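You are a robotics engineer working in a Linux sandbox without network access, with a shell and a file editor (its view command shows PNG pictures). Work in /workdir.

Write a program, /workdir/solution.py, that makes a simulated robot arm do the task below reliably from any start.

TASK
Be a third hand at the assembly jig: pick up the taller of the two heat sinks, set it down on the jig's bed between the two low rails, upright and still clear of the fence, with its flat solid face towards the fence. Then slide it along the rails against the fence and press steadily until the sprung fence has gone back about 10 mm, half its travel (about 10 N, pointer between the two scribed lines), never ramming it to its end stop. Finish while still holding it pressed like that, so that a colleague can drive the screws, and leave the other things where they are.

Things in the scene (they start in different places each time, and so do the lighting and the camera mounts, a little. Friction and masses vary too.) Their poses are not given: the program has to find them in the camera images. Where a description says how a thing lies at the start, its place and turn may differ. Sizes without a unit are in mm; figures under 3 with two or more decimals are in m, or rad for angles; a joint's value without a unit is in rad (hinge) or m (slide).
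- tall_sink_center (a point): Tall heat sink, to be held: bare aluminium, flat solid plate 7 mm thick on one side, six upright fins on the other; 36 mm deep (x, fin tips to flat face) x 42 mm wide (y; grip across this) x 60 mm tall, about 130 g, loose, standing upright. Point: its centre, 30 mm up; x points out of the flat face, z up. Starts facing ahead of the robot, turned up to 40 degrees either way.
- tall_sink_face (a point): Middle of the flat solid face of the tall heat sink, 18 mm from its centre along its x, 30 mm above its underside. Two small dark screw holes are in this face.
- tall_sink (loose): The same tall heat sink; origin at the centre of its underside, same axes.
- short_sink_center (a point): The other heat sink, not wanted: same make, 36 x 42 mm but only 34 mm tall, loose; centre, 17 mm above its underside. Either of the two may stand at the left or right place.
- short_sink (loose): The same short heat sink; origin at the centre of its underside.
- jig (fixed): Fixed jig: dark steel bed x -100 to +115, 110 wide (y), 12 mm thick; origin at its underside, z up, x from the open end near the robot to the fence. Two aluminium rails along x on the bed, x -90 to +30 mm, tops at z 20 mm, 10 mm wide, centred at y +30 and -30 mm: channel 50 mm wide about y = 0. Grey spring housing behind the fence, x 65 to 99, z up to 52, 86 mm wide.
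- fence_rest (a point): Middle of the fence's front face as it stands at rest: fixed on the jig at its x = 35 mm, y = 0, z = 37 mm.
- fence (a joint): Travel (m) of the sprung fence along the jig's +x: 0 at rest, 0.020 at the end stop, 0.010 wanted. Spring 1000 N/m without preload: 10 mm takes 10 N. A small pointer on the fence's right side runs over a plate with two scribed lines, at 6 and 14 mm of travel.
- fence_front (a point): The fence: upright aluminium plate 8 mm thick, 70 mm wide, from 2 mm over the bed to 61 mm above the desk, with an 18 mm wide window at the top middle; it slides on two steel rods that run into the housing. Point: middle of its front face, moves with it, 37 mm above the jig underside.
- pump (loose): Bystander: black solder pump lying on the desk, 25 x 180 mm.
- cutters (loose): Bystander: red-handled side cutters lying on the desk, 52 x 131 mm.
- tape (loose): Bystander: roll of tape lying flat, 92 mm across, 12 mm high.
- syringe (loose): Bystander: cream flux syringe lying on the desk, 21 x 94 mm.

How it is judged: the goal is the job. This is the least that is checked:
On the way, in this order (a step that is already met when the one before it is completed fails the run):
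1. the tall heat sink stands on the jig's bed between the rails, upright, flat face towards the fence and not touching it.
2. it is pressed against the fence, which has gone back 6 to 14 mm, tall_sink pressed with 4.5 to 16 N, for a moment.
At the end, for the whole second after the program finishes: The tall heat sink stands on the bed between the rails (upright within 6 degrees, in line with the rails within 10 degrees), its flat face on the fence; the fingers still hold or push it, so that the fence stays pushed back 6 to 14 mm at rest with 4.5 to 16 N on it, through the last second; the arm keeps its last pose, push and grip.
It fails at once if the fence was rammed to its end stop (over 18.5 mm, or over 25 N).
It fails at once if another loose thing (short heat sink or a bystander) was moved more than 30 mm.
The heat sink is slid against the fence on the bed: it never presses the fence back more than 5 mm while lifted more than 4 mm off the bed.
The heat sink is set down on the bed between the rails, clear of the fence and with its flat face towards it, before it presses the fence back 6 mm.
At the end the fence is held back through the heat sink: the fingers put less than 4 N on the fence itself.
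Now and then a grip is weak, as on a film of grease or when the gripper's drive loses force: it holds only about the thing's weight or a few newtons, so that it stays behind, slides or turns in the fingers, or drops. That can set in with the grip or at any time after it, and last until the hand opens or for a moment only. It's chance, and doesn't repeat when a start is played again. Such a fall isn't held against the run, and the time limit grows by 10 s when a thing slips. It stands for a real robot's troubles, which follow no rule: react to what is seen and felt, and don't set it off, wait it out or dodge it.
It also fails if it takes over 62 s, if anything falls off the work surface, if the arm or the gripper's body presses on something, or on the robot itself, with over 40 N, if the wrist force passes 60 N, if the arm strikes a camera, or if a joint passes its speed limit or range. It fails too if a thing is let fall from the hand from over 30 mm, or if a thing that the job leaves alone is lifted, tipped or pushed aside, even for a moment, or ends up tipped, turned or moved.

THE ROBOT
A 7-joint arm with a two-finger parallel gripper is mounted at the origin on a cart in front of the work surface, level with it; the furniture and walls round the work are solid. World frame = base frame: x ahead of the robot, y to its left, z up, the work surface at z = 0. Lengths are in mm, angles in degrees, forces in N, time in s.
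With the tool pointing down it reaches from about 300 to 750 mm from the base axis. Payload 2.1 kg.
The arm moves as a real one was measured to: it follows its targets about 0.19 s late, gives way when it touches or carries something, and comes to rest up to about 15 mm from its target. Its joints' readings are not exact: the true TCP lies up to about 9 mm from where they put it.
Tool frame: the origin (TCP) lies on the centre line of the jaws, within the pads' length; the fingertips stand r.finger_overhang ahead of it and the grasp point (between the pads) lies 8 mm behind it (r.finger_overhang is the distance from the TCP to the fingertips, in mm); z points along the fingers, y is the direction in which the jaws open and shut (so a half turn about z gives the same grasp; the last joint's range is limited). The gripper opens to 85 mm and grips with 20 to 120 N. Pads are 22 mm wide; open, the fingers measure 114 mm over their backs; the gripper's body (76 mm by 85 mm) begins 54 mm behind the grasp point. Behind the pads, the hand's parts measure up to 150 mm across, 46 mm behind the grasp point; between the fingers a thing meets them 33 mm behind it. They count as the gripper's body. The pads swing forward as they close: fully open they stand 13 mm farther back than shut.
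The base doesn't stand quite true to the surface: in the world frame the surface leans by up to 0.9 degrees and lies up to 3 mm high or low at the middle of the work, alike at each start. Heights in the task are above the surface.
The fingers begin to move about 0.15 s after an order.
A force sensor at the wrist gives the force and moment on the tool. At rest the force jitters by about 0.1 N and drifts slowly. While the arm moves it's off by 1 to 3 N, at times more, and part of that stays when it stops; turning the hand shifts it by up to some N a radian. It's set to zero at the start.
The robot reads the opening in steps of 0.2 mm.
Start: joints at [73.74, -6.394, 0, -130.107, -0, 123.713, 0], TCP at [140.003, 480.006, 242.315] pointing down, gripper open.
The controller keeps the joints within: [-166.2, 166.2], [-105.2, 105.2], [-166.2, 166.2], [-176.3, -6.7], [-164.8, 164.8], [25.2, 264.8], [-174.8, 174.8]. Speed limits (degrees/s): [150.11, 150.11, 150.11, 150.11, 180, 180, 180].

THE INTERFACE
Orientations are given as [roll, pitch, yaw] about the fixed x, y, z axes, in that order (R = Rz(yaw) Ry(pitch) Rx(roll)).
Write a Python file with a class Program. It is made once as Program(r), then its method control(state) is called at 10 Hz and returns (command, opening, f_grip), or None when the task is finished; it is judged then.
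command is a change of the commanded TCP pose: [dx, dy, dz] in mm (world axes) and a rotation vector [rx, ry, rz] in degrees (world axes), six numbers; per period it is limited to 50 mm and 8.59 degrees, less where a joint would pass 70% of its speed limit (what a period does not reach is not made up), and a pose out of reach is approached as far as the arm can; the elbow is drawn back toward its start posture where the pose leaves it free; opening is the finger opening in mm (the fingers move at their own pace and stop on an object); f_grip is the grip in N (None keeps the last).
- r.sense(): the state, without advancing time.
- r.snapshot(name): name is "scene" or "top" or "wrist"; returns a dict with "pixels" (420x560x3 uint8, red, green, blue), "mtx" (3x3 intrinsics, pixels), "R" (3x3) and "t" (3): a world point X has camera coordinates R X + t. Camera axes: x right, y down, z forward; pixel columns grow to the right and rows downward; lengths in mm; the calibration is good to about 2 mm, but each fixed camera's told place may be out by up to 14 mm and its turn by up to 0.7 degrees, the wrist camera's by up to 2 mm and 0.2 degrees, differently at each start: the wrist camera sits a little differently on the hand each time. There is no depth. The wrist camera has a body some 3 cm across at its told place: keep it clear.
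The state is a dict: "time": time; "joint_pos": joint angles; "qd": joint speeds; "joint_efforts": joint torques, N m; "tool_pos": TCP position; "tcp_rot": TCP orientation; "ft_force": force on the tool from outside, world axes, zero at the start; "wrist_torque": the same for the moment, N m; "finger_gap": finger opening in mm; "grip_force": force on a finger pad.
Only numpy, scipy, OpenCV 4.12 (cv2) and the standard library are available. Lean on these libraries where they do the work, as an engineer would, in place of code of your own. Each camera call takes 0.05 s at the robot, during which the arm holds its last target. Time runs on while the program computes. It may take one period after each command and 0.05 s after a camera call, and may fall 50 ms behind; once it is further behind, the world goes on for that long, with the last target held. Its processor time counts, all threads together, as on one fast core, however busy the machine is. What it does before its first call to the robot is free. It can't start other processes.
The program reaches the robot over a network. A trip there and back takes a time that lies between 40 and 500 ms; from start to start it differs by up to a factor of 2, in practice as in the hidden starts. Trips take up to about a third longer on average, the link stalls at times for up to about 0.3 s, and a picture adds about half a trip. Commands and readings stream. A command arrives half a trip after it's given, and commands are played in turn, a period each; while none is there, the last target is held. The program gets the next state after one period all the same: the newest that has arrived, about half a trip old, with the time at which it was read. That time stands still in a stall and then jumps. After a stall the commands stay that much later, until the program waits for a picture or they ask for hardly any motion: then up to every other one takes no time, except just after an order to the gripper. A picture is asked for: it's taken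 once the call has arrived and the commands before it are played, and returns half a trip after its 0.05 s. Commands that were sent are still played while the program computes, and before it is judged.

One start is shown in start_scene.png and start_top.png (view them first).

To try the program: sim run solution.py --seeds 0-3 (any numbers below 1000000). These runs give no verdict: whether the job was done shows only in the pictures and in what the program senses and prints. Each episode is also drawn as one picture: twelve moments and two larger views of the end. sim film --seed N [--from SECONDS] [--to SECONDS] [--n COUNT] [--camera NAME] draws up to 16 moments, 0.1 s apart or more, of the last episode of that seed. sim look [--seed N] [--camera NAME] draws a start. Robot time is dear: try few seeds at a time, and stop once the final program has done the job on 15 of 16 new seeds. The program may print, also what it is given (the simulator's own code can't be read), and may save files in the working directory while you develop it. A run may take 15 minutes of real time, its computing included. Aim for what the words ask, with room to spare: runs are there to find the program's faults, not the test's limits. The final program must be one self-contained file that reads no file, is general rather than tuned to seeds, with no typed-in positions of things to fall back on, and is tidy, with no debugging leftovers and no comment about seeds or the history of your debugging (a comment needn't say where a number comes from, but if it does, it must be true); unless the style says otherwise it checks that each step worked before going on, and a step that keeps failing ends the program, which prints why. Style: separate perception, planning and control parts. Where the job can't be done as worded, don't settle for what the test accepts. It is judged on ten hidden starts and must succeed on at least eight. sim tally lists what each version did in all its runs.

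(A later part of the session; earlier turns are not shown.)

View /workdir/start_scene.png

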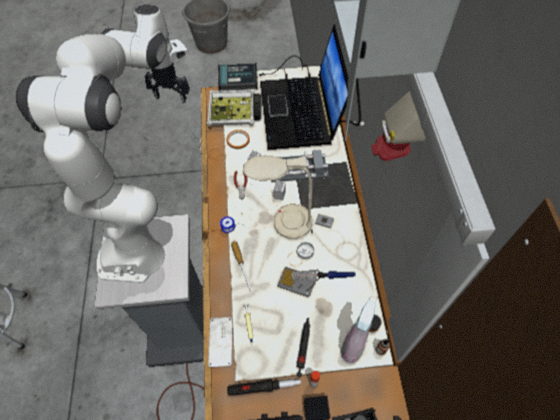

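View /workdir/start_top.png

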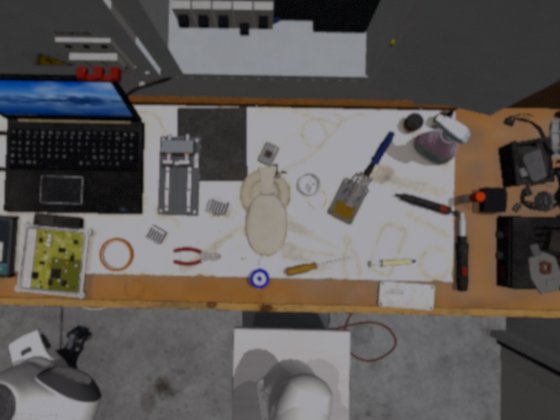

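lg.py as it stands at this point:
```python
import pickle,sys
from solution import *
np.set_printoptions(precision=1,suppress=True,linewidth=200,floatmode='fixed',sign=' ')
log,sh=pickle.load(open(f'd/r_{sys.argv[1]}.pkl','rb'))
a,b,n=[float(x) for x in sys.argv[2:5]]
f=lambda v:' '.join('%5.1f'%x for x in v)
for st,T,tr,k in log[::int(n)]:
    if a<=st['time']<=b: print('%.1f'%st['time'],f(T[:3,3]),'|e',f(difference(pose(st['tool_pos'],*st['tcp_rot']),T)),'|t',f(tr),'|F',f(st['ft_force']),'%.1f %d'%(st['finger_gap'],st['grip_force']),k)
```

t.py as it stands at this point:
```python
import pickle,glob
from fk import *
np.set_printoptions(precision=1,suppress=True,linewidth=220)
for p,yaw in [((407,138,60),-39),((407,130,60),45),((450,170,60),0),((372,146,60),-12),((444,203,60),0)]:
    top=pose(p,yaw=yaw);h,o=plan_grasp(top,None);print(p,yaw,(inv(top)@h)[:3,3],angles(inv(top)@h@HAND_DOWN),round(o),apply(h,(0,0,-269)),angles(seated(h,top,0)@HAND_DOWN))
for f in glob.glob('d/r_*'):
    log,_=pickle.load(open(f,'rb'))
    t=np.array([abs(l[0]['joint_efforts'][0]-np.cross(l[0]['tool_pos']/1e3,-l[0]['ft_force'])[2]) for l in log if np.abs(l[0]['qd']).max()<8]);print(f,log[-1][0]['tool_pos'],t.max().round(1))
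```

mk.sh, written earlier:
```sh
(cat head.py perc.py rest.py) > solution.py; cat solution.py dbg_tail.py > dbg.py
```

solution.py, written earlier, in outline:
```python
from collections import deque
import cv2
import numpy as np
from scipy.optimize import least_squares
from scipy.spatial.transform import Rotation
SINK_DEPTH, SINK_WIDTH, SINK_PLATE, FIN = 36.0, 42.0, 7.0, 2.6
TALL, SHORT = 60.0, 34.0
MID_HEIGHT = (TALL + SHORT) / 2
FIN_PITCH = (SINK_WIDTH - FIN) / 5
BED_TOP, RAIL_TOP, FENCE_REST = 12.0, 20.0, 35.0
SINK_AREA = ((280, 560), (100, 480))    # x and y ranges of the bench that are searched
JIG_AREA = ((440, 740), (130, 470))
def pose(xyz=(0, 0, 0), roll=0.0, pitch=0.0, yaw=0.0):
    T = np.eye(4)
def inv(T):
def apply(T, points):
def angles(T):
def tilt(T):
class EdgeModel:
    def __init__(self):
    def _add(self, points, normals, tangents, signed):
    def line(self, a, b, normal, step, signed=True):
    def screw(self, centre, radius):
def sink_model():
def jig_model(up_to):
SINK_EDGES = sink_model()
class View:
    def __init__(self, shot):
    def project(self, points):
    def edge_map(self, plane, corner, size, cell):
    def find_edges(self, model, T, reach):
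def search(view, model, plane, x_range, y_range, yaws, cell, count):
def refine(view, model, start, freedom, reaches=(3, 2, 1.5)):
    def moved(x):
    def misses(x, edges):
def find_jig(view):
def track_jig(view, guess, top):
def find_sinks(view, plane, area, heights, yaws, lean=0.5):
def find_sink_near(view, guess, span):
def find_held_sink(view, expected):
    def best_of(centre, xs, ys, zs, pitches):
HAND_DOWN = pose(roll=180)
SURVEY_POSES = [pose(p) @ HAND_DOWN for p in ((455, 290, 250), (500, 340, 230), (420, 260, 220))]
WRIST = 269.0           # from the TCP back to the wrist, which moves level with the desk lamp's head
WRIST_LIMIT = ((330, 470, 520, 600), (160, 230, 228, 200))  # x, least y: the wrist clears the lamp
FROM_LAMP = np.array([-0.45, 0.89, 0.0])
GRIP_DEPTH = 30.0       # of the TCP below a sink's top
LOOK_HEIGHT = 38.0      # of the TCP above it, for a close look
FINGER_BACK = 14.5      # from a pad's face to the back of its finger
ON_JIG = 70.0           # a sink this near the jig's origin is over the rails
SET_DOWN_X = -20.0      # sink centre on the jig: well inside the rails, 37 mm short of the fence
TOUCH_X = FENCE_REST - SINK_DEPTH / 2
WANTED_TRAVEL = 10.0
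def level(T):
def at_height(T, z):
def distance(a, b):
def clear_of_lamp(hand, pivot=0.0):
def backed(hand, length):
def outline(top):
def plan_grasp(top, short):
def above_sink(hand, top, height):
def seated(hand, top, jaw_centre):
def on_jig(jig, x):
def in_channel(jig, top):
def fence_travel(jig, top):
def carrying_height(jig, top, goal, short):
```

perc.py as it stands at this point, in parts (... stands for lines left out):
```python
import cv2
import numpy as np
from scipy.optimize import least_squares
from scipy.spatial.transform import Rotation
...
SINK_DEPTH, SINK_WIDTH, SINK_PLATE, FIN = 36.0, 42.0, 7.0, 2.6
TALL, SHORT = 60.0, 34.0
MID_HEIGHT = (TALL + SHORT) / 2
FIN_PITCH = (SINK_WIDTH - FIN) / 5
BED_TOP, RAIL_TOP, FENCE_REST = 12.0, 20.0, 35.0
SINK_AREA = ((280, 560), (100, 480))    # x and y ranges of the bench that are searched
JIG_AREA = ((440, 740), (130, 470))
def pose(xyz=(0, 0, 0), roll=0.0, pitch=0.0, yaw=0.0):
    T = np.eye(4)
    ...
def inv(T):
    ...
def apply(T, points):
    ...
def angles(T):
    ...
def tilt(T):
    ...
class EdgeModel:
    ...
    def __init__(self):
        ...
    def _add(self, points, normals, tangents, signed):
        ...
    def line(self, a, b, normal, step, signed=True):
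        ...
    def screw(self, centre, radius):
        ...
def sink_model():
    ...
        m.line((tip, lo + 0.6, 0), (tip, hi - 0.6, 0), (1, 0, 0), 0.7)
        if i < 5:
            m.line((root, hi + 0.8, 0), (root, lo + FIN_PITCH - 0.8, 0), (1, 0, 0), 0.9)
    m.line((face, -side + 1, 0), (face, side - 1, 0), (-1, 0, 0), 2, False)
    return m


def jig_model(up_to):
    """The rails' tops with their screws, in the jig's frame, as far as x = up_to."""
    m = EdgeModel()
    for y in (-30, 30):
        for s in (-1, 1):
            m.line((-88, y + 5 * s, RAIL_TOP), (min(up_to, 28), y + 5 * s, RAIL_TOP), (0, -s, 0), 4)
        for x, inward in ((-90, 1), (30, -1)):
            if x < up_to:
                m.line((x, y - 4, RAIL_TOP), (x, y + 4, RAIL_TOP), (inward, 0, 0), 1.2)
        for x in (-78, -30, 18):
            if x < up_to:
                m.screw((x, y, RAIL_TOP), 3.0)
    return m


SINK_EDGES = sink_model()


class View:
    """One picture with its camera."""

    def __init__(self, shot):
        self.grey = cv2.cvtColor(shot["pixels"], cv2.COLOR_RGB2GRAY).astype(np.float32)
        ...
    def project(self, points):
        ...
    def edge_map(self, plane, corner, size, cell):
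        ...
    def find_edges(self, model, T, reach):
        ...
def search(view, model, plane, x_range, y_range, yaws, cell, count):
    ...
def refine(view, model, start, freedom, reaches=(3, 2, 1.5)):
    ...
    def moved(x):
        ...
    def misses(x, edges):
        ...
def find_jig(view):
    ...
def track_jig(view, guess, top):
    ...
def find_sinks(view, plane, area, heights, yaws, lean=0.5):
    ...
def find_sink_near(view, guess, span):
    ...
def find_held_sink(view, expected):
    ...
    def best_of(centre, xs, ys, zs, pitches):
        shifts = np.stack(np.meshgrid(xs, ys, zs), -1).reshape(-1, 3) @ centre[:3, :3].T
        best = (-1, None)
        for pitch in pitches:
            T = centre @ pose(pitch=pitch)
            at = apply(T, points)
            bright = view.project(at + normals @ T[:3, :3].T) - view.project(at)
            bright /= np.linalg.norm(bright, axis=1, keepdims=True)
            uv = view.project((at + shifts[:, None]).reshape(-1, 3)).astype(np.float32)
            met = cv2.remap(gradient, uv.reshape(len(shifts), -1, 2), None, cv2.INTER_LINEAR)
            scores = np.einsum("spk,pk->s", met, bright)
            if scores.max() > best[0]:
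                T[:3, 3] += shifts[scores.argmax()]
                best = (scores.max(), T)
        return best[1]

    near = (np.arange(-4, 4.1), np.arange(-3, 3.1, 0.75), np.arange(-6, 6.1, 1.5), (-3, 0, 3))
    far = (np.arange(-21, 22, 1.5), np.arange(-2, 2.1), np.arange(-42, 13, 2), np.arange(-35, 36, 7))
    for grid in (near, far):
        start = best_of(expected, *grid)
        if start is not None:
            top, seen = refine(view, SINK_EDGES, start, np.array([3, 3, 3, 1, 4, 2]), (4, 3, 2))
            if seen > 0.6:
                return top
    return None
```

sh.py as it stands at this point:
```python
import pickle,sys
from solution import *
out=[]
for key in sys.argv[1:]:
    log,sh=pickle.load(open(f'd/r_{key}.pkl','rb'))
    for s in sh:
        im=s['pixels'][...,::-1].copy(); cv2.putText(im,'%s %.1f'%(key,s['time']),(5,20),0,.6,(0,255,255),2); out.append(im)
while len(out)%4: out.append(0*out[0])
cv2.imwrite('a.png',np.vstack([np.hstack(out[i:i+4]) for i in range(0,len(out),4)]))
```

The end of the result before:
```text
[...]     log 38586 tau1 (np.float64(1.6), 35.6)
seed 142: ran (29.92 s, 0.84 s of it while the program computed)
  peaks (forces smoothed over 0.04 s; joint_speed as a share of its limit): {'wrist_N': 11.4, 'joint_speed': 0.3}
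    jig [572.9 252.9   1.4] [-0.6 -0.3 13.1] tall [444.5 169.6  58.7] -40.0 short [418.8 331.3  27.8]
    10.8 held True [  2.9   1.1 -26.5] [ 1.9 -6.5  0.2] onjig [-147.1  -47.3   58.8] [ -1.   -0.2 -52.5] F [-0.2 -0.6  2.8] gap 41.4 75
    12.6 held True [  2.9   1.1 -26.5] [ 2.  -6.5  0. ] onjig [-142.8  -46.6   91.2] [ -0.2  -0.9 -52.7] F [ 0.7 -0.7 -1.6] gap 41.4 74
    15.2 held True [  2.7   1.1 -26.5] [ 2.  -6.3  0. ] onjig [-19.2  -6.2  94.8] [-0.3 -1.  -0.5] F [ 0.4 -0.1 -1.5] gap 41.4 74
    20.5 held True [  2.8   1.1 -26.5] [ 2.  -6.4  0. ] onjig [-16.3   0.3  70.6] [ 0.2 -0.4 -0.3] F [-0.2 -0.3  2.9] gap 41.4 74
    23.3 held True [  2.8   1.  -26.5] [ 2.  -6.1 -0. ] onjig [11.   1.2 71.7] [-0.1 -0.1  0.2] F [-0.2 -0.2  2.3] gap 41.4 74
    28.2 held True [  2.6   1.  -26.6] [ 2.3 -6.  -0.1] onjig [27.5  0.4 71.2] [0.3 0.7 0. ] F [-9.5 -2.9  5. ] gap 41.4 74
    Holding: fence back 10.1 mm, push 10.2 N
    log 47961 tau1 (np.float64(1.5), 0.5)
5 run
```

```bash
cd /workdir; python3 sh.py 47908; python3 lg.py 47908 8.6 11.5 2;python3 lg.py 47908 15 34 3
```

View /workdir/a.png

```text
8.6 423.4 154.0  35.1 |e  -3.3   1.7   5.3   0.1   0.1   0.4 |t   2.1   1.1   0.0   0.4  -0.8   0.1 |F   0.3  -0.2   0.0 70.6 0 grasp/settle/wait
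8.8 423.4 154.0  35.1 |e  -4.0   1.6   1.3   0.1   0.2   0.3 |t   2.1   1.1   0.0   0.4  -0.8   0.1 |F   0.1  -0.4  -0.3 70.6 0 grasp/settle/wait
9.0 423.4 154.0  35.1 |e  -4.1   1.6   0.5   0.1   0.2   0.3 |t   3.4   0.6  -0.2   0.3  -0.8   0.1 |F   0.4  -0.1   0.0 70.6 0 grasp/settle/wait
9.2 423.4 154.0  35.1 |e  -3.9   1.4   0.5   0.1   0.1   0.2 |t   4.7   0.1  -0.3   0.3  -0.9  -0.0 |F   0.1  -0.0   0.1 70.6 0 grasp/settle/wait
9.4 423.4 154.0  35.1 |e  -3.6   0.9   0.6   0.1   0.1   0.2 |t   5.9  -0.2  -0.5   0.2  -0.9  -0.1 |F   0.3  -0.1   0.1 70.6 0 grasp/settle/wait
9.6 423.4 154.0  35.1 |e  -2.9   0.2   0.8   0.1   0.1   0.1 |t   6.8  -0.4  -0.8   0.2  -0.9  -0.1 |F   0.7  -0.1  -0.1 70.6 0 grasp/settle/wait
9.8 423.4 154.0  35.1 |e  -1.7  -0.3   1.1   0.1  -0.0   0.0 |t   7.2  -0.3  -0.9   0.2  -1.0  -0.1 |F   0.7  -0.1  -0.2 70.6 0 grasp/fingers/wait
10.0 423.4 154.0  35.1 |e  -0.6  -0.5   0.9   0.1  -0.1  -0.0 |t   7.2  -0.3  -0.9   0.2  -1.0  -0.1 |F   0.5  -0.1  -0.4 70.6 0 grasp/fingers/wait
10.2 423.4 154.0  35.1 |e   0.1  -0.6   0.6   0.1  -0.1  -0.0 |t   7.2  -0.3  -0.9   0.2  -1.0  -0.1 |F   0.2   0.0  -0.5 63.5 0 grasp/fingers/wait
10.4 423.4 154.0  35.1 |e   2.6   0.4   2.7   0.2  -0.4  -0.0 |t   7.2  -0.3  -0.9   0.2  -1.0  -0.1 |F   0.8   0.1  -1.1 43.7 68 grasp/fingers/wait
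10.6 425.7 154.0  37.5 |e   0.0  -0.0  -0.9  -0.0   0.0  -0.0 |t   0.0   0.0   6.0   0.0   0.0   0.0 |F  -0.3  -0.0   1.9 43.7 69 bring_to/move
11.1 425.7 154.2  44.0 |e   0.0  -0.3  -7.4  -0.2   0.2  -0.0 |t   0.0   0.0   6.0   0.0   0.0   0.0 |F  -0.3  -0.1   1.8 43.7 69 bring_to/move
11.3 425.7 154.6  54.6 |e   0.1  -0.7 -17.9  -0.4   0.5  -0.0 |t   0.0   0.0   6.0   0.0   0.0   0.0 |F   0.0   0.0  -0.7 43.7 68 bring_to/move
11.5 425.6 155.1  65.2 |e   0.9  -0.7 -27.2  -0.6   0.7  -0.0 |t   0.0   0.0   6.0   0.0   0.0   0.0 |F   0.5   0.5  -2.1 43.7 68 bring_to/move
15.1 568.9 264.0  70.3 |e  -1.3  -5.0   2.3  -0.0  -1.1  -0.4 |t   0.0   0.0   6.0   0.0   0.0   0.0 |F   0.8  -0.3  -1.4 43.7 68 bring_to/wait
15.8 567.4 264.9  66.1 |e  -0.2  -4.1   6.2   0.4  -0.7  -0.5 |t   0.0   0.0   0.0   0.0   0.0   0.0 |F   0.3  -0.2  -1.5 43.7 68 bring_to/move
16.1 566.0 265.9  62.0 |e  -1.3  -5.2   4.7   0.4   0.1  -0.6 |t   0.0   0.0   0.0   0.0   0.0   0.0 |F   0.1  -0.7  -1.6 43.7 68 bring_to/move
16.4 566.0 265.9  62.0 |e  -5.1  -3.8  -1.8  -0.1   0.5  -0.2 |t   0.0   0.0   0.0   0.0   0.0   0.0 |F   0.5   0.0  -1.2 43.7 68 bring_to/settle/wait
16.7 566.0 265.9  62.0 |e  -5.5  -3.8  -2.8  -0.3   0.5  -0.1 |t   1.3   1.2   0.9   0.1  -0.2   0.0 |F   0.3  -0.2  -1.4 43.7 68 bring_to/settle/wait
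17.0 566.0 265.9  62.0 |e  -5.2  -4.3  -2.6  -0.4   0.4  -0.1 |t   3.2   3.1   2.2   0.3  -0.4   0.1 |F   0.3  -0.1  -1.5 43.7 68 bring_to/settle/wait
17.3 566.0 265.9  62.0 |e  -4.0  -3.2  -1.4  -0.4   0.2  -0.0 |t   5.1   4.8   3.1   0.5  -0.5   0.1 |F   0.6  -0.2  -1.3 43.7 68 bring_to/settle/wait
17.6 566.0 265.9  62.0 |e  -2.6  -1.5   0.2  -0.3   0.1  -0.1 |t   6.6   5.8   3.3   0.7  -0.6   0.1 |F   0.4  -0.0  -1.8 43.7 68 bring_to/settle/wait
17.9 566.0 265.9  60.7 |e  -1.0  -0.0   2.5  -0.1  -0.1  -0.3 |t   7.3   6.0   3.1   0.7  -0.6   0.3 |F   0.2  -0.2  -1.3 43.7 68 bring_to/move
18.2 566.0 265.9  55.5 |e   0.0   0.6   7.5   0.0  -0.1  -0.4 |t   7.4   5.8   3.1   0.7  -0.5   0.4 |F   0.2  -0.0  -1.5 43.7 68 bring_to/move
18.5 566.0 265.9  50.2 |e   0.3   0.5  10.4   0.0  -0.0  -0.3 |t   7.3   5.5   3.1   0.7  -0.5   0.6 |F   0.7   0.3  -0.8 43.7 68 bring_to/move
18.8 566.0 265.9  49.0 |e   0.9   0.6   7.5   0.1  -0.0  -0.1 |t   7.0   5.3   2.4   0.7  -0.5   0.7 |F   0.1   0.1  -0.0 43.7 68 set_down/bear_down/wait
19.1 566.0 265.9  49.0 |e   1.2   0.7   7.4   0.0  -0.1   0.0 |t   6.9   5.2   1.7   0.7  -0.5   0.7 |F  -0.5  -0.3   2.1 43.7 68 set_down/wait
19.4 567.3 266.6  56.3 |e   0.0   0.0   0.0   0.0   0.0   0.0 |t   0.0   0.0   0.0   0.0   0.0   0.0 |F  -0.6  -0.3   2.8 43.7 68 let_go/wait
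20.2 567.3 266.6  56.3 |e   0.1  -0.1   0.0  -0.0  -0.0   0.0 |t   0.0   0.0   0.0   0.0   0.0   0.0 |F  -0.3   0.5   1.6 43.7 68 let_go/wait
21.0 567.6 266.4  59.1 |e   0.2  -0.7  -2.7  -0.2  -0.1   0.0 |t   0.0   0.0   0.0   0.0   0.0   0.0 |F   0.2   0.2  -0.2 43.7 68 let_go/put_down/bring_to/move
21.3 567.8 266.2  61.9 |e   0.0  -0.6  -5.5  -0.3  -0.1   0.1 |t   0.0   0.0   0.0   0.0   0.0   0.0 |F   0.2   0.2  -0.5 43.7 68 let_go/put_down/bring_to/settle/wait
21.6 567.8 266.2  61.9 |e   0.3  -1.2  -5.4  -0.3  -0.1  -0.0 |t   0.0   0.0   0.0   0.0   0.0   0.0 |F   0.5  -0.1  -0.7 43.7 68 let_go/put_down/bring_to/settle/wait
21.9 567.8 266.2  61.9 |e   0.4  -1.4  -5.4  -0.3  -0.1  -0.1 |t  -0.2   0.7   1.9   0.1   0.0   0.0 |F   0.3   0.1  -1.1 43.7 68 let_go/put_down/bring_to/settle/wait
22.2 567.8 266.2  61.9 |e   0.4  -1.4  -5.4  -0.2  -0.1  -0.1 |t  -0.4   1.3   3.8   0.3   0.1   0.1 |F   0.4  -0.1  -0.8 43.7 68 let_go/put_down/bring_to/settle/wait
22.5 567.8 266.2  61.9 |e   0.3  -1.2  -5.4  -0.2  -0.0  -0.2 |t  -0.6   1.9   5.8   0.4   0.1   0.1 |F   0.4  -0.1  -0.8 43.7 68 let_go/put_down/bring_to/settle/wait
22.8 567.8 266.2  61.9 |e   0.0  -0.6  -5.3  -0.1  -0.0  -0.3 |t  -0.6   2.3   7.7   0.4   0.1   0.2 |F   0.4  -0.1  -1.5 43.7 68 let_go/put_down/bring_to/settle/wait
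23.1 567.8 266.2  61.9 |e   0.2   0.3  -4.1   0.0  -0.1  -0.3 |t  -0.6   2.3   9.6   0.4   0.1   0.4 |F   0.3   0.3  -1.6 43.7 68 let_go/put_down/bring_to/settle/wait
23.4 567.8 266.2  61.9 |e   0.9   0.9  -2.0   0.1  -0.2  -0.1 |t  -1.0   2.0  10.9   0.4   0.2   0.5 |F   0.3   0.0  -1.4 43.7 68 let_go/put_down/bring_to/settle/wait
23.7 567.8 266.2  59.2 |e   1.5   1.2   2.3   0.2  -0.3   0.0 |t  -1.6   1.5  10.9   0.3   0.3   0.5 |F   0.4  -0.1  -1.3 43.7 68 let_go/put_down/bring_to/move
24.0 567.8 266.2  53.4 |e   1.6   1.4   8.6   0.2  -0.3   0.1 |t  -2.4   0.8  10.9   0.2   0.5   0.4 |F   0.2  -0.1  -1.6 43.7 68 let_go/put_down/bring_to/move
24.3 567.8 266.2  49.2 |e   1.5   1.3  12.6   0.2  -0.3   0.1 |t  -3.1   0.2  10.9   0.1   0.6   0.4 |F   0.5  -0.2  -1.6 43.7 68 let_go/put_down/bring_to/move
24.6 567.8 266.2  48.9 |e  -0.9  -0.1  10.5   0.1  -0.0   0.1 |t  -3.1  -0.0   9.5   0.0   0.7   0.3 |F   0.5  -0.2  -1.3 43.7 68 let_go/put_down/bear_down/wait
24.9 567.8 266.2  48.9 |e  -2.1  -0.8   7.9  -0.1   0.2   0.1 |t  -2.2   0.3   7.4   0.0   0.6   0.3 |F   0.2  -0.0  -1.3 43.7 68 let_go/put_down/bear_down/wait
25.2 567.8 266.2  48.9 |e  -2.3  -0.9   7.5  -0.1   0.2   0.1 |t  -1.1   0.7   5.3   0.1   0.5   0.3 |F   0.3   0.1   0.1 43.7 68 let_go/put_down/bear_down/wait
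25.5 567.8 266.2  48.9 |e  -2.3  -0.9   7.5  -0.1   0.2   0.1 |t  -0.0   1.1   3.2   0.1   0.4   0.2 |F   0.3   0.2   0.8 43.7 68 let_go/put_down/bear_down/wait
25.8 565.5 265.3  56.4 |e   0.0  -0.0  -0.0  -0.0   0.0   0.0 |t   0.0   0.0   0.0   0.0   0.0   0.0 |F   0.4   0.4   1.9 43.7 68 let_go/fingers/wait
26.1 565.5 265.3  56.4 |e  -0.0  -0.3  -0.3  -0.1   0.0   0.0 |t   0.0   0.0   0.0   0.0   0.0   0.0 |F   0.4  -0.3   0.1 52.0 0 let_go/fingers/wait
26.4 565.5 265.3  56.4 |e   0.1  -0.8  -0.4  -0.1  -0.0  -0.0 |t   0.0   0.0   0.0   0.0   0.0   0.0 |F   0.1  -0.0   0.1 64.0 0 let_go/fingers/wait
26.7 564.4 266.5  66.7 |e   1.3  -2.0 -10.8  -0.1  -0.0  -0.0 |t   0.0   0.0   0.0   0.0   0.0   0.0 |F   0.4   0.0   0.0 64.0 0 let_go/move
27.0 561.7 269.2  90.7 |e   3.8  -4.7 -34.8  -0.1  -0.0   0.0 |t   0.0   0.0   0.0   0.0   0.0   0.0 |F   0.4  -0.3  -0.1 64.0 0 let_go/move
27.3 559.4 271.7 111.7 |e   8.1  -3.4 -45.1   0.2  -0.6   0.2 |t   0.0   0.0   0.0   0.0   0.0   0.0 |F   0.1  -0.2  -0.4 64.0 0 let_go/move
27.6 559.3 272.2 116.5 |e   7.6  -1.0 -24.9  -0.5  -1.5   0.2 |t   0.0   0.0   0.0   0.0   0.0   0.0 |F   0.2  -1.1   0.9 64.0 0 grasp/move
27.9 562.1 271.7 116.5 |e   3.2   0.8  -6.8  -5.8  -6.7   0.2 |t   0.0   0.0   0.0   0.0   0.0   0.0 |F   0.4   0.6   0.1 64.0 0 grasp/move
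28.2 562.5 271.6 116.5 |e  -2.0   0.8  -6.4  -3.9  -4.3  -0.4 |t   0.0   0.0   0.0   0.0   0.0   0.0 |F  -0.3   0.1  -0.3 64.0 0 grasp/wait
28.5 562.5 271.6 116.5 |e   2.3  -7.0  -1.4  -0.9  -1.6  -0.6 |t   0.0   0.0   0.0   0.0   0.0   0.0 |F   0.5  -0.3   0.5 64.0 0 grasp/wait
29.2 563.4 270.1 111.2 |e  -0.9  -1.3   3.9  -0.6  -1.4  -0.4 |t   0.0   0.0   0.0   0.0   0.0   0.0 |F   0.4  -0.0   0.1 64.0 0 grasp/move
29.5 565.4 266.6  99.0 |e  -3.0   1.6  15.3  -0.6  -1.3  -0.7 |t   0.0   0.0   0.0   0.0   0.0   0.0 |F   0.8  -0.2   0.2 64.0 0 grasp/move
29.8 567.2 263.6  88.3 |e  -6.1   0.8  18.0  -0.9  -0.7  -0.8 |t   0.0   0.0   0.0   0.0   0.0   0.0 |F   0.5  -0.2   0.1 64.0 0 grasp/move
30.1 567.6 262.9  85.8 |e  -7.4  -3.7   8.6  -1.3   0.1  -0.7 |t   0.0   0.0   0.0   0.0   0.0   0.0 |F   0.8  -0.6   0.3 64.0 0 grasp/settle/wait
30.4 567.6 262.9  85.8 |e  -6.1  -5.7   0.4  -1.3   0.2  -0.5 |t   0.0   0.0   0.0   0.0   0.0   0.0 |F   0.3  -0.5  -0.4 64.0 0 grasp/settle/wait
30.7 567.6 262.9  85.8 |e  -5.5  -5.2   0.1  -1.3   0.2  -0.5 |t   1.9   1.9   0.0   0.6  -0.1   0.2 |F   0.3  -0.1   0.1 64.0 0 grasp/settle/wait
31.0 567.6 262.9  85.8 |e  -4.9  -4.5   0.5  -1.1   0.1  -0.3 |t   3.8   3.8   0.0   1.2  -0.2   0.4 |F   0.5  -0.2   0.2 64.0 0 grasp/settle/wait
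31.3 567.6 262.9  85.8 |e  -3.1  -3.0   0.8  -0.5   0.0  -0.1 |t   5.6   5.5   0.0   1.5  -0.2   0.5 |F   0.2  -0.0   0.1 64.0 0 grasp/settle/wait
31.6 567.6 262.9  80.0 |e  -1.3  -1.2   6.5  -0.0  -0.0   0.0 |t   6.4   6.4   0.0   1.6  -0.2   0.5 |F   0.1   0.2  -0.2 64.0 0 grasp/move
31.9 567.6 262.9  65.6 |e   0.1   0.1  19.8   0.2  -0.0   0.1 |t   6.6   6.5   0.0   1.6  -0.2   0.5 |F   0.5  -0.0   0.7 64.0 0 grasp/move
32.2 567.6 262.9  49.8 |e   0.4   0.6  25.6   0.2  -0.0   0.1 |t   6.4   6.3   0.0   1.5  -0.2   0.4 |F   0.0   0.2  -0.9 64.0 0 grasp/move
32.5 567.6 262.9  40.5 |e   1.9   5.4  29.2   0.7  -0.4   0.2 |t   5.6   4.5   0.0   1.2  -0.0   0.3 |F   0.9   1.4   2.7 64.0 0 grasp/move
32.8 567.6 262.9  39.8 |e   2.6   6.5  15.3   0.9  -0.3   0.1 |t   5.4   3.8   0.0   1.1   0.0   0.3 |F  -1.0   1.3   8.3 64.0 4 grasp/settle/wait
33.1 567.6 262.9  39.8 |e   2.7   6.4  15.3   0.9  -0.3   0.0 |t   5.0   3.2  -0.6   0.9   0.1   0.3 |F  -1.0   1.3   7.9 64.0 3 grasp/settle/wait
33.4 570.3 269.3  55.1 |e   0.0  -0.0  -0.0  -0.0   0.0   0.0 |t   0.0   0.0   0.0   0.0   0.0   0.0 |F  -1.1   1.3   7.9 64.0 3 let_go/wait
33.7 570.6 269.5  55.5 |e   0.0   0.0   0.0   0.0   0.0   0.0 |t   0.0   0.0   0.0   0.0   0.0   0.0 |F  -0.9   0.2   3.9 64.0 2 let_go/fingers/wait
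34.0 570.6 269.5  55.5 |e  -0.0  -0.0  -0.0  -0.0   0.0  -0.0 |t   0.0   0.0   0.0   0.0   0.0   0.0 |F  -0.8   0.3   3.9 64.0 2 let_go/fingers/wait
```

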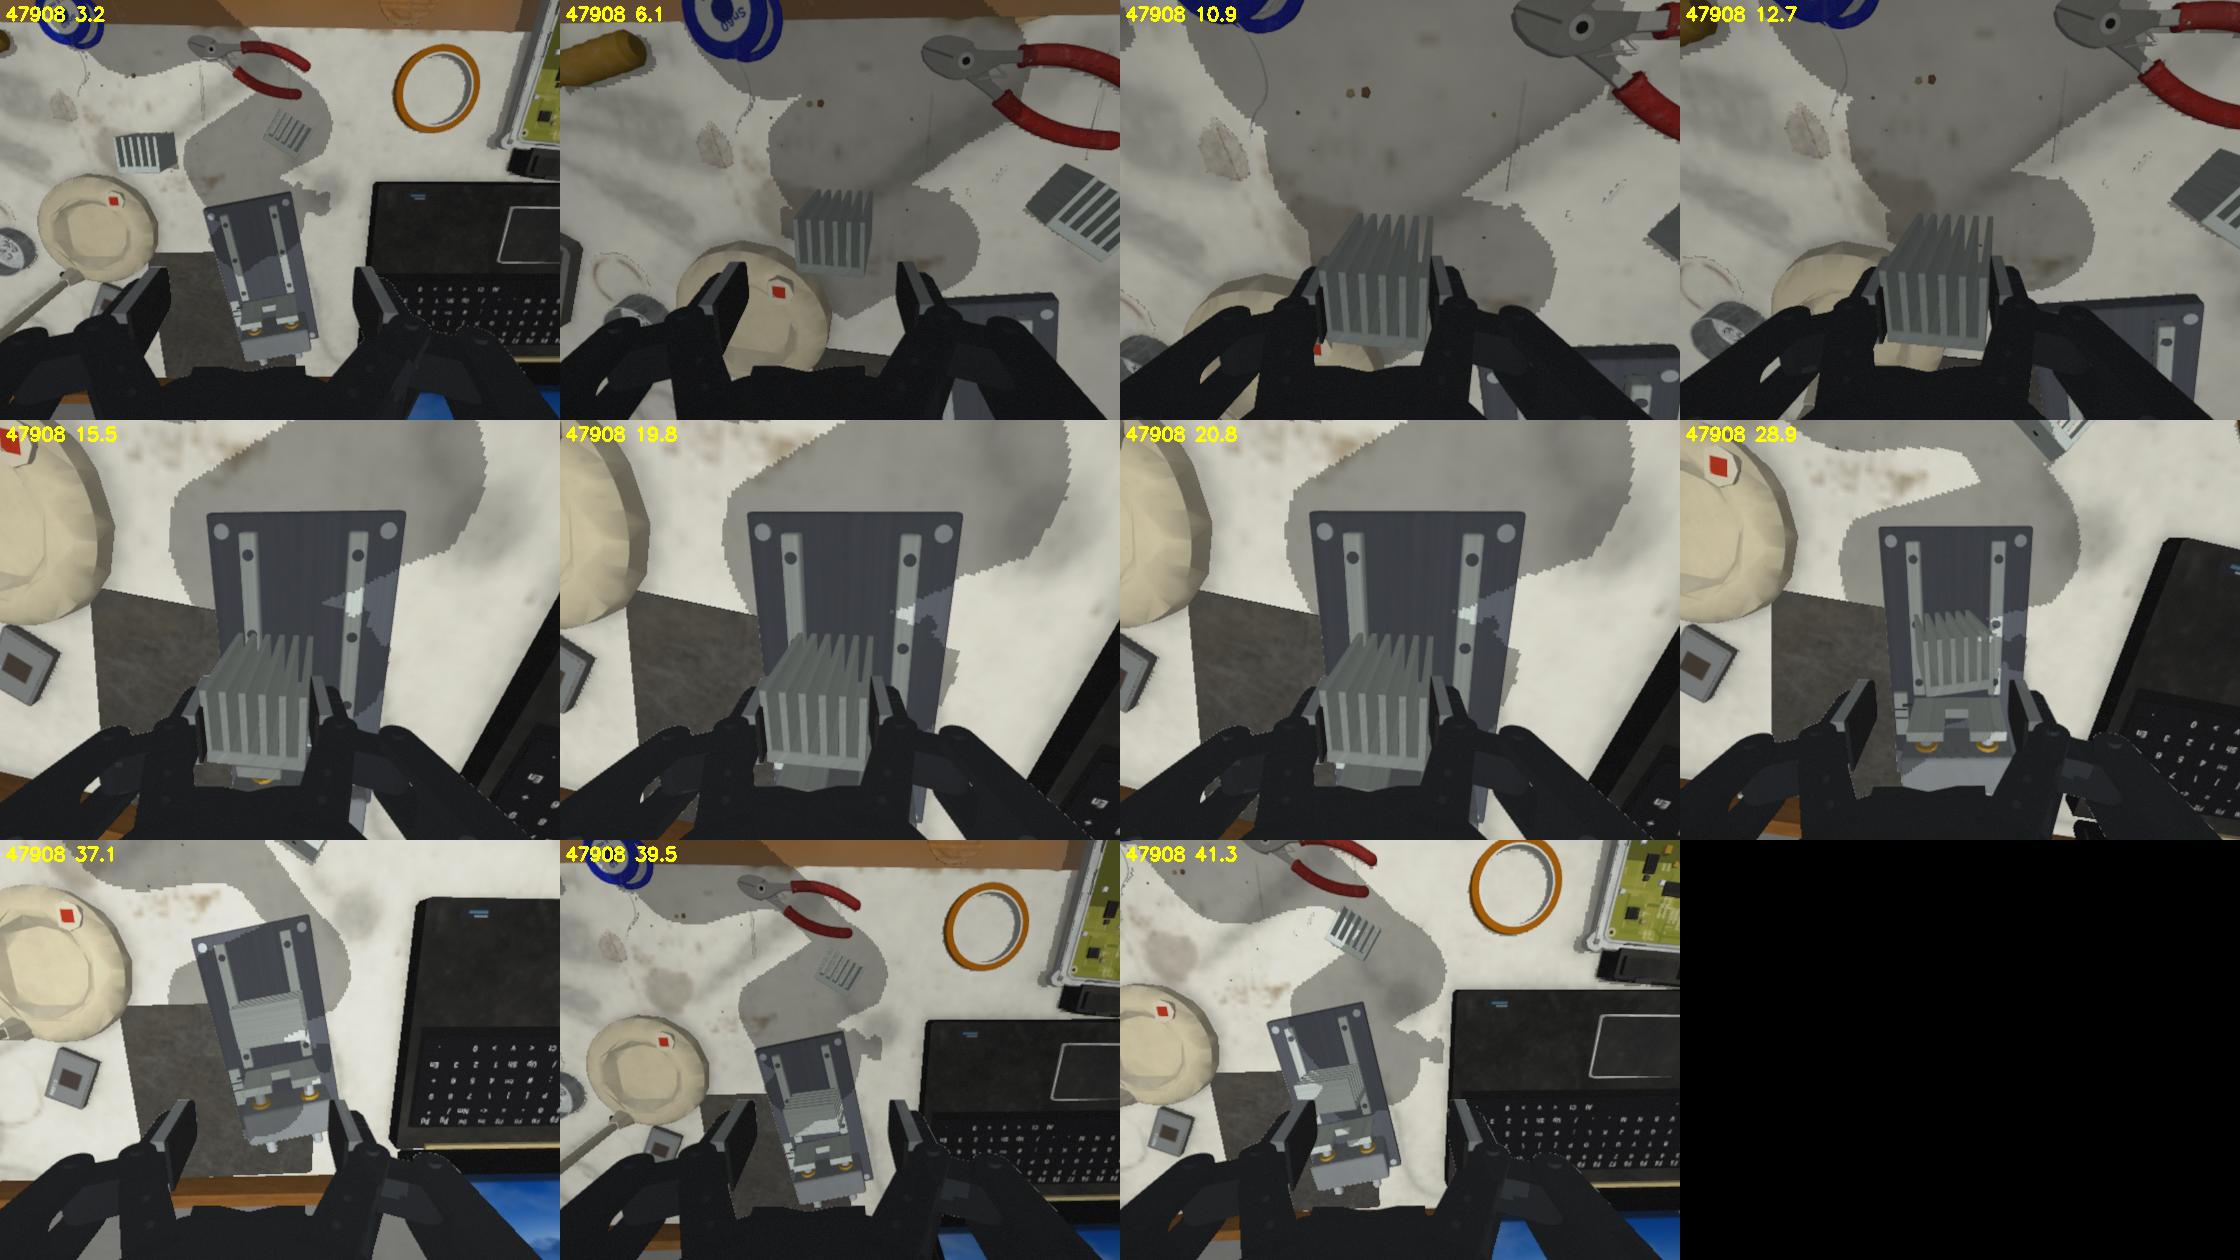

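```bash
cd /workdir; python3 - <<'E'
s=open('perc.py').read()
def rep(a,b,n=1):
    global s
    assert s.count(a)==n,(a,s.count(a))
    s=s.replace(a,b)
rep('''def jig_model''','''def with_fin_tips(m):
    """Add the upright edges of the tall sink's fin tips, which show how it leans."""
    for i in range(6):
        lo = -SINK_WIDTH / 2 + i * FIN_PITCH
        for y in (lo, lo + FIN):
            m.line((-SINK_DEPTH / 2, y, -15), (-SINK_DEPTH / 2, y, -TALL + 1), (0, 1, 0), 5, False)
        m.line((-SINK_DEPTH / 2, lo + 0.6, -TALL), (-SINK_DEPTH / 2, lo + FIN - 0.6, -TALL),
               (0, 0, 1), 0.7, False)
    return m


def jig_model''')
rep('''SINK_EDGES = sink_model()
''','''SINK_EDGES, HELD_EDGES = sink_model(), with_fin_tips(sink_model())
''')
rep('''            top, seen = refine(view, SINK_EDGES, start, np.array([3, 3, 3, 1, 4, 2]), (4, 3, 2))
            if seen > 0.6:
                return top
    return None
''','''            top, seen = refine(view, SINK_EDGES, start, np.array([3, 3, 3, 1, 4, 2]), (4, 3, 2))
            if seen > 0.6:
                return fit_lean(view, top)
    return None


def fit_lean(view, top):
    """Correct a held sink's pose for its sideways lean, which its top alone hardly shows."""
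    fits = [refine(view, HELD_EDGES, top @ pose(roll=roll), np.array([2, 2, 2, 2, 2, 2]), (2, 1.5))
            for roll in (0, -2, 2, -4, 4, -6, 6, -8, 8)]
    return max(fits, key=lambda fit: fit[1])[0]
''')
open('perc.py','w').write(s)
E
sh mk.sh; cat > t.py <<'E'
import pickle,sys,time,solution as S
from solution import *
np.set_printoptions(precision=1,suppress=True,linewidth=220)
ref=S.refine; rec=[]
def r(v,m,*a):
    o=ref(v,m,*a)
    if m is HELD_EDGES: rec.append(int(o[1]*100))
    return o
S.refine=r; out=[]
for key in sys.argv[1:]:
    log,sh=pickle.load(open(f'd/r_{key}.pkl','rb'))
    for k,s in enumerate([s for s in sh if s['held'] is not None]):
        if k not in (0,2,3,5): continue
        v=View(s);hand=v.camera@s['c2h'];rec.clear();t=time.process_time();top=find_held_sink(v,hand@s['held']);t=time.process_time()-t
        if top is None: print(key,k,None);continue
        h=inv(hand)@top;j=track_jig(v,s['jig'],top) if distance(top,s['jig'])<70 else s['jig']
        print(key,k,h[:3,3],angles(h@HAND_DOWN),'foot',apply(inv(j)@top,(0,0,-60)),rec,round(t,2))
        if k==3:
            im=cv2.resize(s['pixels'][190:380,170:360,::-1],None,fx=3,fy=3,interpolation=cv2.INTER_CUBIC);im=cv2.convertScaleAbs(im,alpha=1.6)
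            for u in v.project(apply(top,HELD_EDGES.points)): cv2.circle(im,tuple(np.rint((u-(170,190)+.5)*3-.5).astype(int).tolist()),1,(0,0,255),-1)
            out.append(im)
while len(out)%3: out.append(0*out[0])
cv2.imwrite('a.png',np.vstack([np.hstack(out[i:i+3]) for i in range(0,len(out),3)]))
E
python3 t.py 47908 23189 47961 38586 20178 59237 72001 39510 67094 75402 85406 4716
```

View /workdir/a.png

```text
47908 0 [  1.4  -3.8 -22.8] [ 7.5 -4.3  0. ] foot [-181.7  -79.5   -0.8] [45, 44, 69, 46, 63, 39, 42, 36, 34] 0.35
47908 2 [  1.3  -3.8 -22.7] [ 7.6 -4.1 -0.2] foot [-18.8  -5.9  35.3] [70, 48, 65, 45, 42, 42, 38, 39, 35] 0.33
47908 3 [  1.3  -3.8 -22.8] [ 7.5 -4.4 -0. ] foot [-18.3   0.4  19.3] [70, 48, 65, 45, 44, 40, 40, 40, 34] 0.44
23189 0 [  2.6   3.  -25.7] [ 3.4 -9.9 -0.1] foot [-165.1 -192.1   -1.9] [87, 54, 82, 43, 48, 43, 47, 45, 37] 0.5
23189 2 [  2.5   3.  -25.7] [ 3.6 -9.9 -0.2] foot [-17.9  -5.1  35.7] [92, 74, 65, 46, 54, 43, 42, 43, 39] 0.41
23189 3 [  2.4   2.9 -25.7] [ 3.6 -9.9 -0.2] foot [-18.8   0.8  10.9] [94, 91, 62, 47, 54, 44, 41, 46, 40] 0.44
23189 5 [  2.4   2.9 -25.7] [ 3.5 -9.7 -0.2] foot [26.7  0.8 11.1] [92, 77, 82, 48, 55, 44, 45, 46, 41] 0.44
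47961 0 [  2.8   1.1 -26.7] [ 1.9 -6.6  0.1] foot [-147.9  -47.9   -1. ] [79, 62, 67, 46, 48, 40, 46, 42, 40] 0.36
47961 2 [  2.5   1.  -26.8] [ 1.9 -6.4  0.1] foot [-18.5  -6.7  35. ] [79, 72, 63, 48, 48, 41, 45, 41, 39] 0.37
47961 3 [  2.6   1.  -26.8] [ 1.8 -6.5  0.1] foot [-16.3   0.3  10.7] [80, 75, 58, 49, 48, 42, 44, 42, 41] 0.35
47961 5 [  2.4   1.  -26.9] [ 1.9 -6.3  0. ] foot [26.2  0.4 11.2] [78, 75, 57, 51, 52, 43, 45, 40, 43] 0.36
38586 0 [  2.7   2.4 -25.6] [ 2.1 -3.5 -0.6] foot [-110.7 -105.6   -0.8] [76, 64, 57, 49, 49, 44, 42, 42, 39] 0.41
38586 2 [  0.4   2.3 -28.2] [ 1.9 -2.8  0.2] foot [-111.7 -102.1   -0.3] [77, 72, 54, 50, 49, 40, 44, 41, 41] 0.44
38586 3 [  0.6   2.3 -27.8] [ 1.6 -2.5  0.4] foot [-109.1 -104.2   31.8] [71, 75, 50, 45, 51, 43, 44, 42, 39] 0.42
38586 5 [  0.5   2.3 -28.2] [ 2.2 -2.7  0.2] foot [-20.3   0.1  12. ] [80, 78, 52, 47, 52, 41, 43, 42, 40] 0.39
20178 0 [ -0.9   0.6 -30.4] [-0.7  0.6 -0. ] foot [-234.4  111.6   -1.3] [78, 75, 57, 51, 43, 41, 44, 39, 40] 0.37
20178 2 [ -1.    0.6 -30.5] [-0.7  0.6 -0.1] foot [-16.5  -2.7  37.4] [79, 58, 65, 52, 49, 48, 48, 41, 43] 0.41
20178 3 [ -1.    0.6 -30.5] [-0.6  0.6 -0.1] foot [-18.6   0.1  11.5] [78, 59, 57, 53, 48, 48, 46, 45, 42] 0.41
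20178 5 [ -0.9   0.6 -30.3] [-0.7  0.6  0. ] foot [26.2 -0.1 11.3] [79, 57, 66, 50, 48, 45, 51, 43, 45] 0.44
59237 0 [  0.1   1.2 -30.2] [-0.5  1.1  0. ] foot [-165.2  115.1   -2. ] [77, 50, 70, 49, 48, 45, 42, 44, 38] 0.42
59237 2 None
59237 3 [ -0.    1.2 -29.4] [-0.4  1.1 -0. ] foot [-127.5   77.    -2.2] [74, 58, 64, 48, 45, 43, 44, 40, 37] 0.53
59237 5 [ -0.    1.2 -29.2] [-0.3  1.   0.1] foot [-18.   -1.9  36.4] [79, 71, 61, 49, 48, 42, 47, 46, 42] 0.41
72001 0 [  1.5   1.6 -29.3] [-0.6  0.7  0.3] foot [-158.9  -59.9   -1. ] [89, 56, 83, 51, 49, 48, 47, 45, 41] 0.48
72001 2 [  1.5   1.7 -29.2] [-0.5  0.5  0.4] foot [-17.6  -1.7  35.7] [89, 65, 72, 50, 49, 47, 50, 48, 44] 0.49
72001 3 [  1.5   1.7 -29.2] [-0.6  0.4  0.4] foot [-18.4   0.3  11.4] [89, 69, 71, 51, 51, 48, 47, 46, 43] 0.36
72001 5 [  1.4   1.6 -29.2] [-0.6  0.5  0.3] foot [26.5  0.4 11.7] [88, 62, 76, 53, 48, 48, 49, 45, 44] 0.39
39510 0 [ -0.5   1.2 -29.3] [-0.9  1.   0.2] foot [-192.7  -26.8   -0.6] [88, 69, 69, 54, 51, 48, 47, 50, 44] 0.4
39510 2 [ -0.5   1.2 -29.2] [-0.5  1.1  0.1] foot [-18.    1.   35.8] [88, 56, 84, 51, 48, 46, 48, 45, 42] 0.42
39510 3 [ -0.4   1.2 -29.1] [-0.4  0.9  0.1] foot [-17.5   1.9  11.8] [87, 60, 78, 53, 47, 45, 47, 46, 42] 0.37
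39510 5 [ -0.5   1.2 -29.1] [-0.4  1.   0.1] foot [26.2 -0.6 11.4] [85, 57, 81, 51, 48, 48, 51, 44, 45] 0.37
67094 0 [  1.5   1.9 -29.3] [-0.7  0.6 -0.2] foot [-156.3   91.4   -2.3] [79, 64, 69, 51, 47, 45, 44, 41, 41] 0.37
67094 2 [ 3.6  2.  -1.1] [-0.3 -0.6  0.7] foot [-13.3  -1.5  11.4] [83, 78, 59, 53, 56, 54, 58, 51, 52] 2.36
67094 3 [ -2.8   2.  -30.8] [ 0.1  0.8 -0.1] foot [-13.4  -1.6  11.7] [85, 82, 56, 51, 48, 47, 50, 45, 42] 0.4
67094 5 [ -2.8   2.  -30.9] [ 0.   0.8 -0.1] foot [11.1  3.9 12.5] [83, 71, 72, 51, 47, 46, 46, 46, 41] 0.37
75402 0 [  2.3   0.4 -29.5] [-0.6 -0.1 -0.1] foot [-173.6   34.    -1.3] [89, 75, 72, 51, 48, 49, 49, 46, 42] 0.38
75402 2 [  2.3   0.5 -29.4] [-0.6 -0.   0. ] foot [-18.7  -4.3  34.6] [90, 82, 55, 52, 48, 48, 48, 46, 42] 0.39
75402 3 [  2.3   0.5 -29.6] [-1.   0.1  0.1] foot [-17.3  -0.4  11.4] [90, 90, 53, 56, 51, 44, 48, 47, 44] 0.37
75402 5 [  2.3   0.5 -29.3] [-0.6  0.   0.1] foot [26.9 -0.1 11.7] [93, 75, 69, 52, 52, 45, 48, 48, 43] 0.37
85406 0 [ -0.3   0.9 -29.3] [-0.1  0.7 -0.4] foot [-163.9  -52.8   -2.4] [89, 70, 83, 52, 49, 47, 47, 44, 42] 0.36
85406 2 [ -0.2   0.9 -29.1] [-0.1  0.6 -0.4] foot [-18.9  -5.8  36.8] [89, 59, 88, 50, 48, 48, 47, 45, 44] 0.4
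85406 3 [ -0.1   0.9 -29.1] [-0.1  0.6 -0.4] foot [-18.4   0.5  12. ] [86, 57, 79, 48, 51, 48, 46, 45, 41] 0.37
85406 5 [ -0.1   0.9 -29. ] [-0.1  0.6 -0.4] foot [26.7  0.3 12.1] [88, 60, 82, 49, 50, 49, 47, 46, 43] 0.37
4716 0 [ -0.1   1.4 -30.4] [0.2 1.4 0.1] foot [-155.3   82.    -3.2] [84, 56, 63, 53, 50, 50, 47, 48, 43] 0.37
4716 2 [ -0.2   1.4 -30.5] [-0.   1.4  0.2] foot [-18.9  -0.4  37.9] [84, 69, 55, 52, 46, 50, 45, 46, 44] 0.38
4716 3 [ -0.2   1.4 -30.5] [-0.   1.3  0.2] foot [-18.4   1.1  11.7] [84, 60, 52, 51, 46, 49, 48, 47, 41] 0.44
4716 5 [ -0.3   1.4 -30.5] [0.1 1.3 0.1] foot [26.1 -0.9 12.1] [83, 62, 51, 52, 46, 51, 46, 46, 46] 0.4
```

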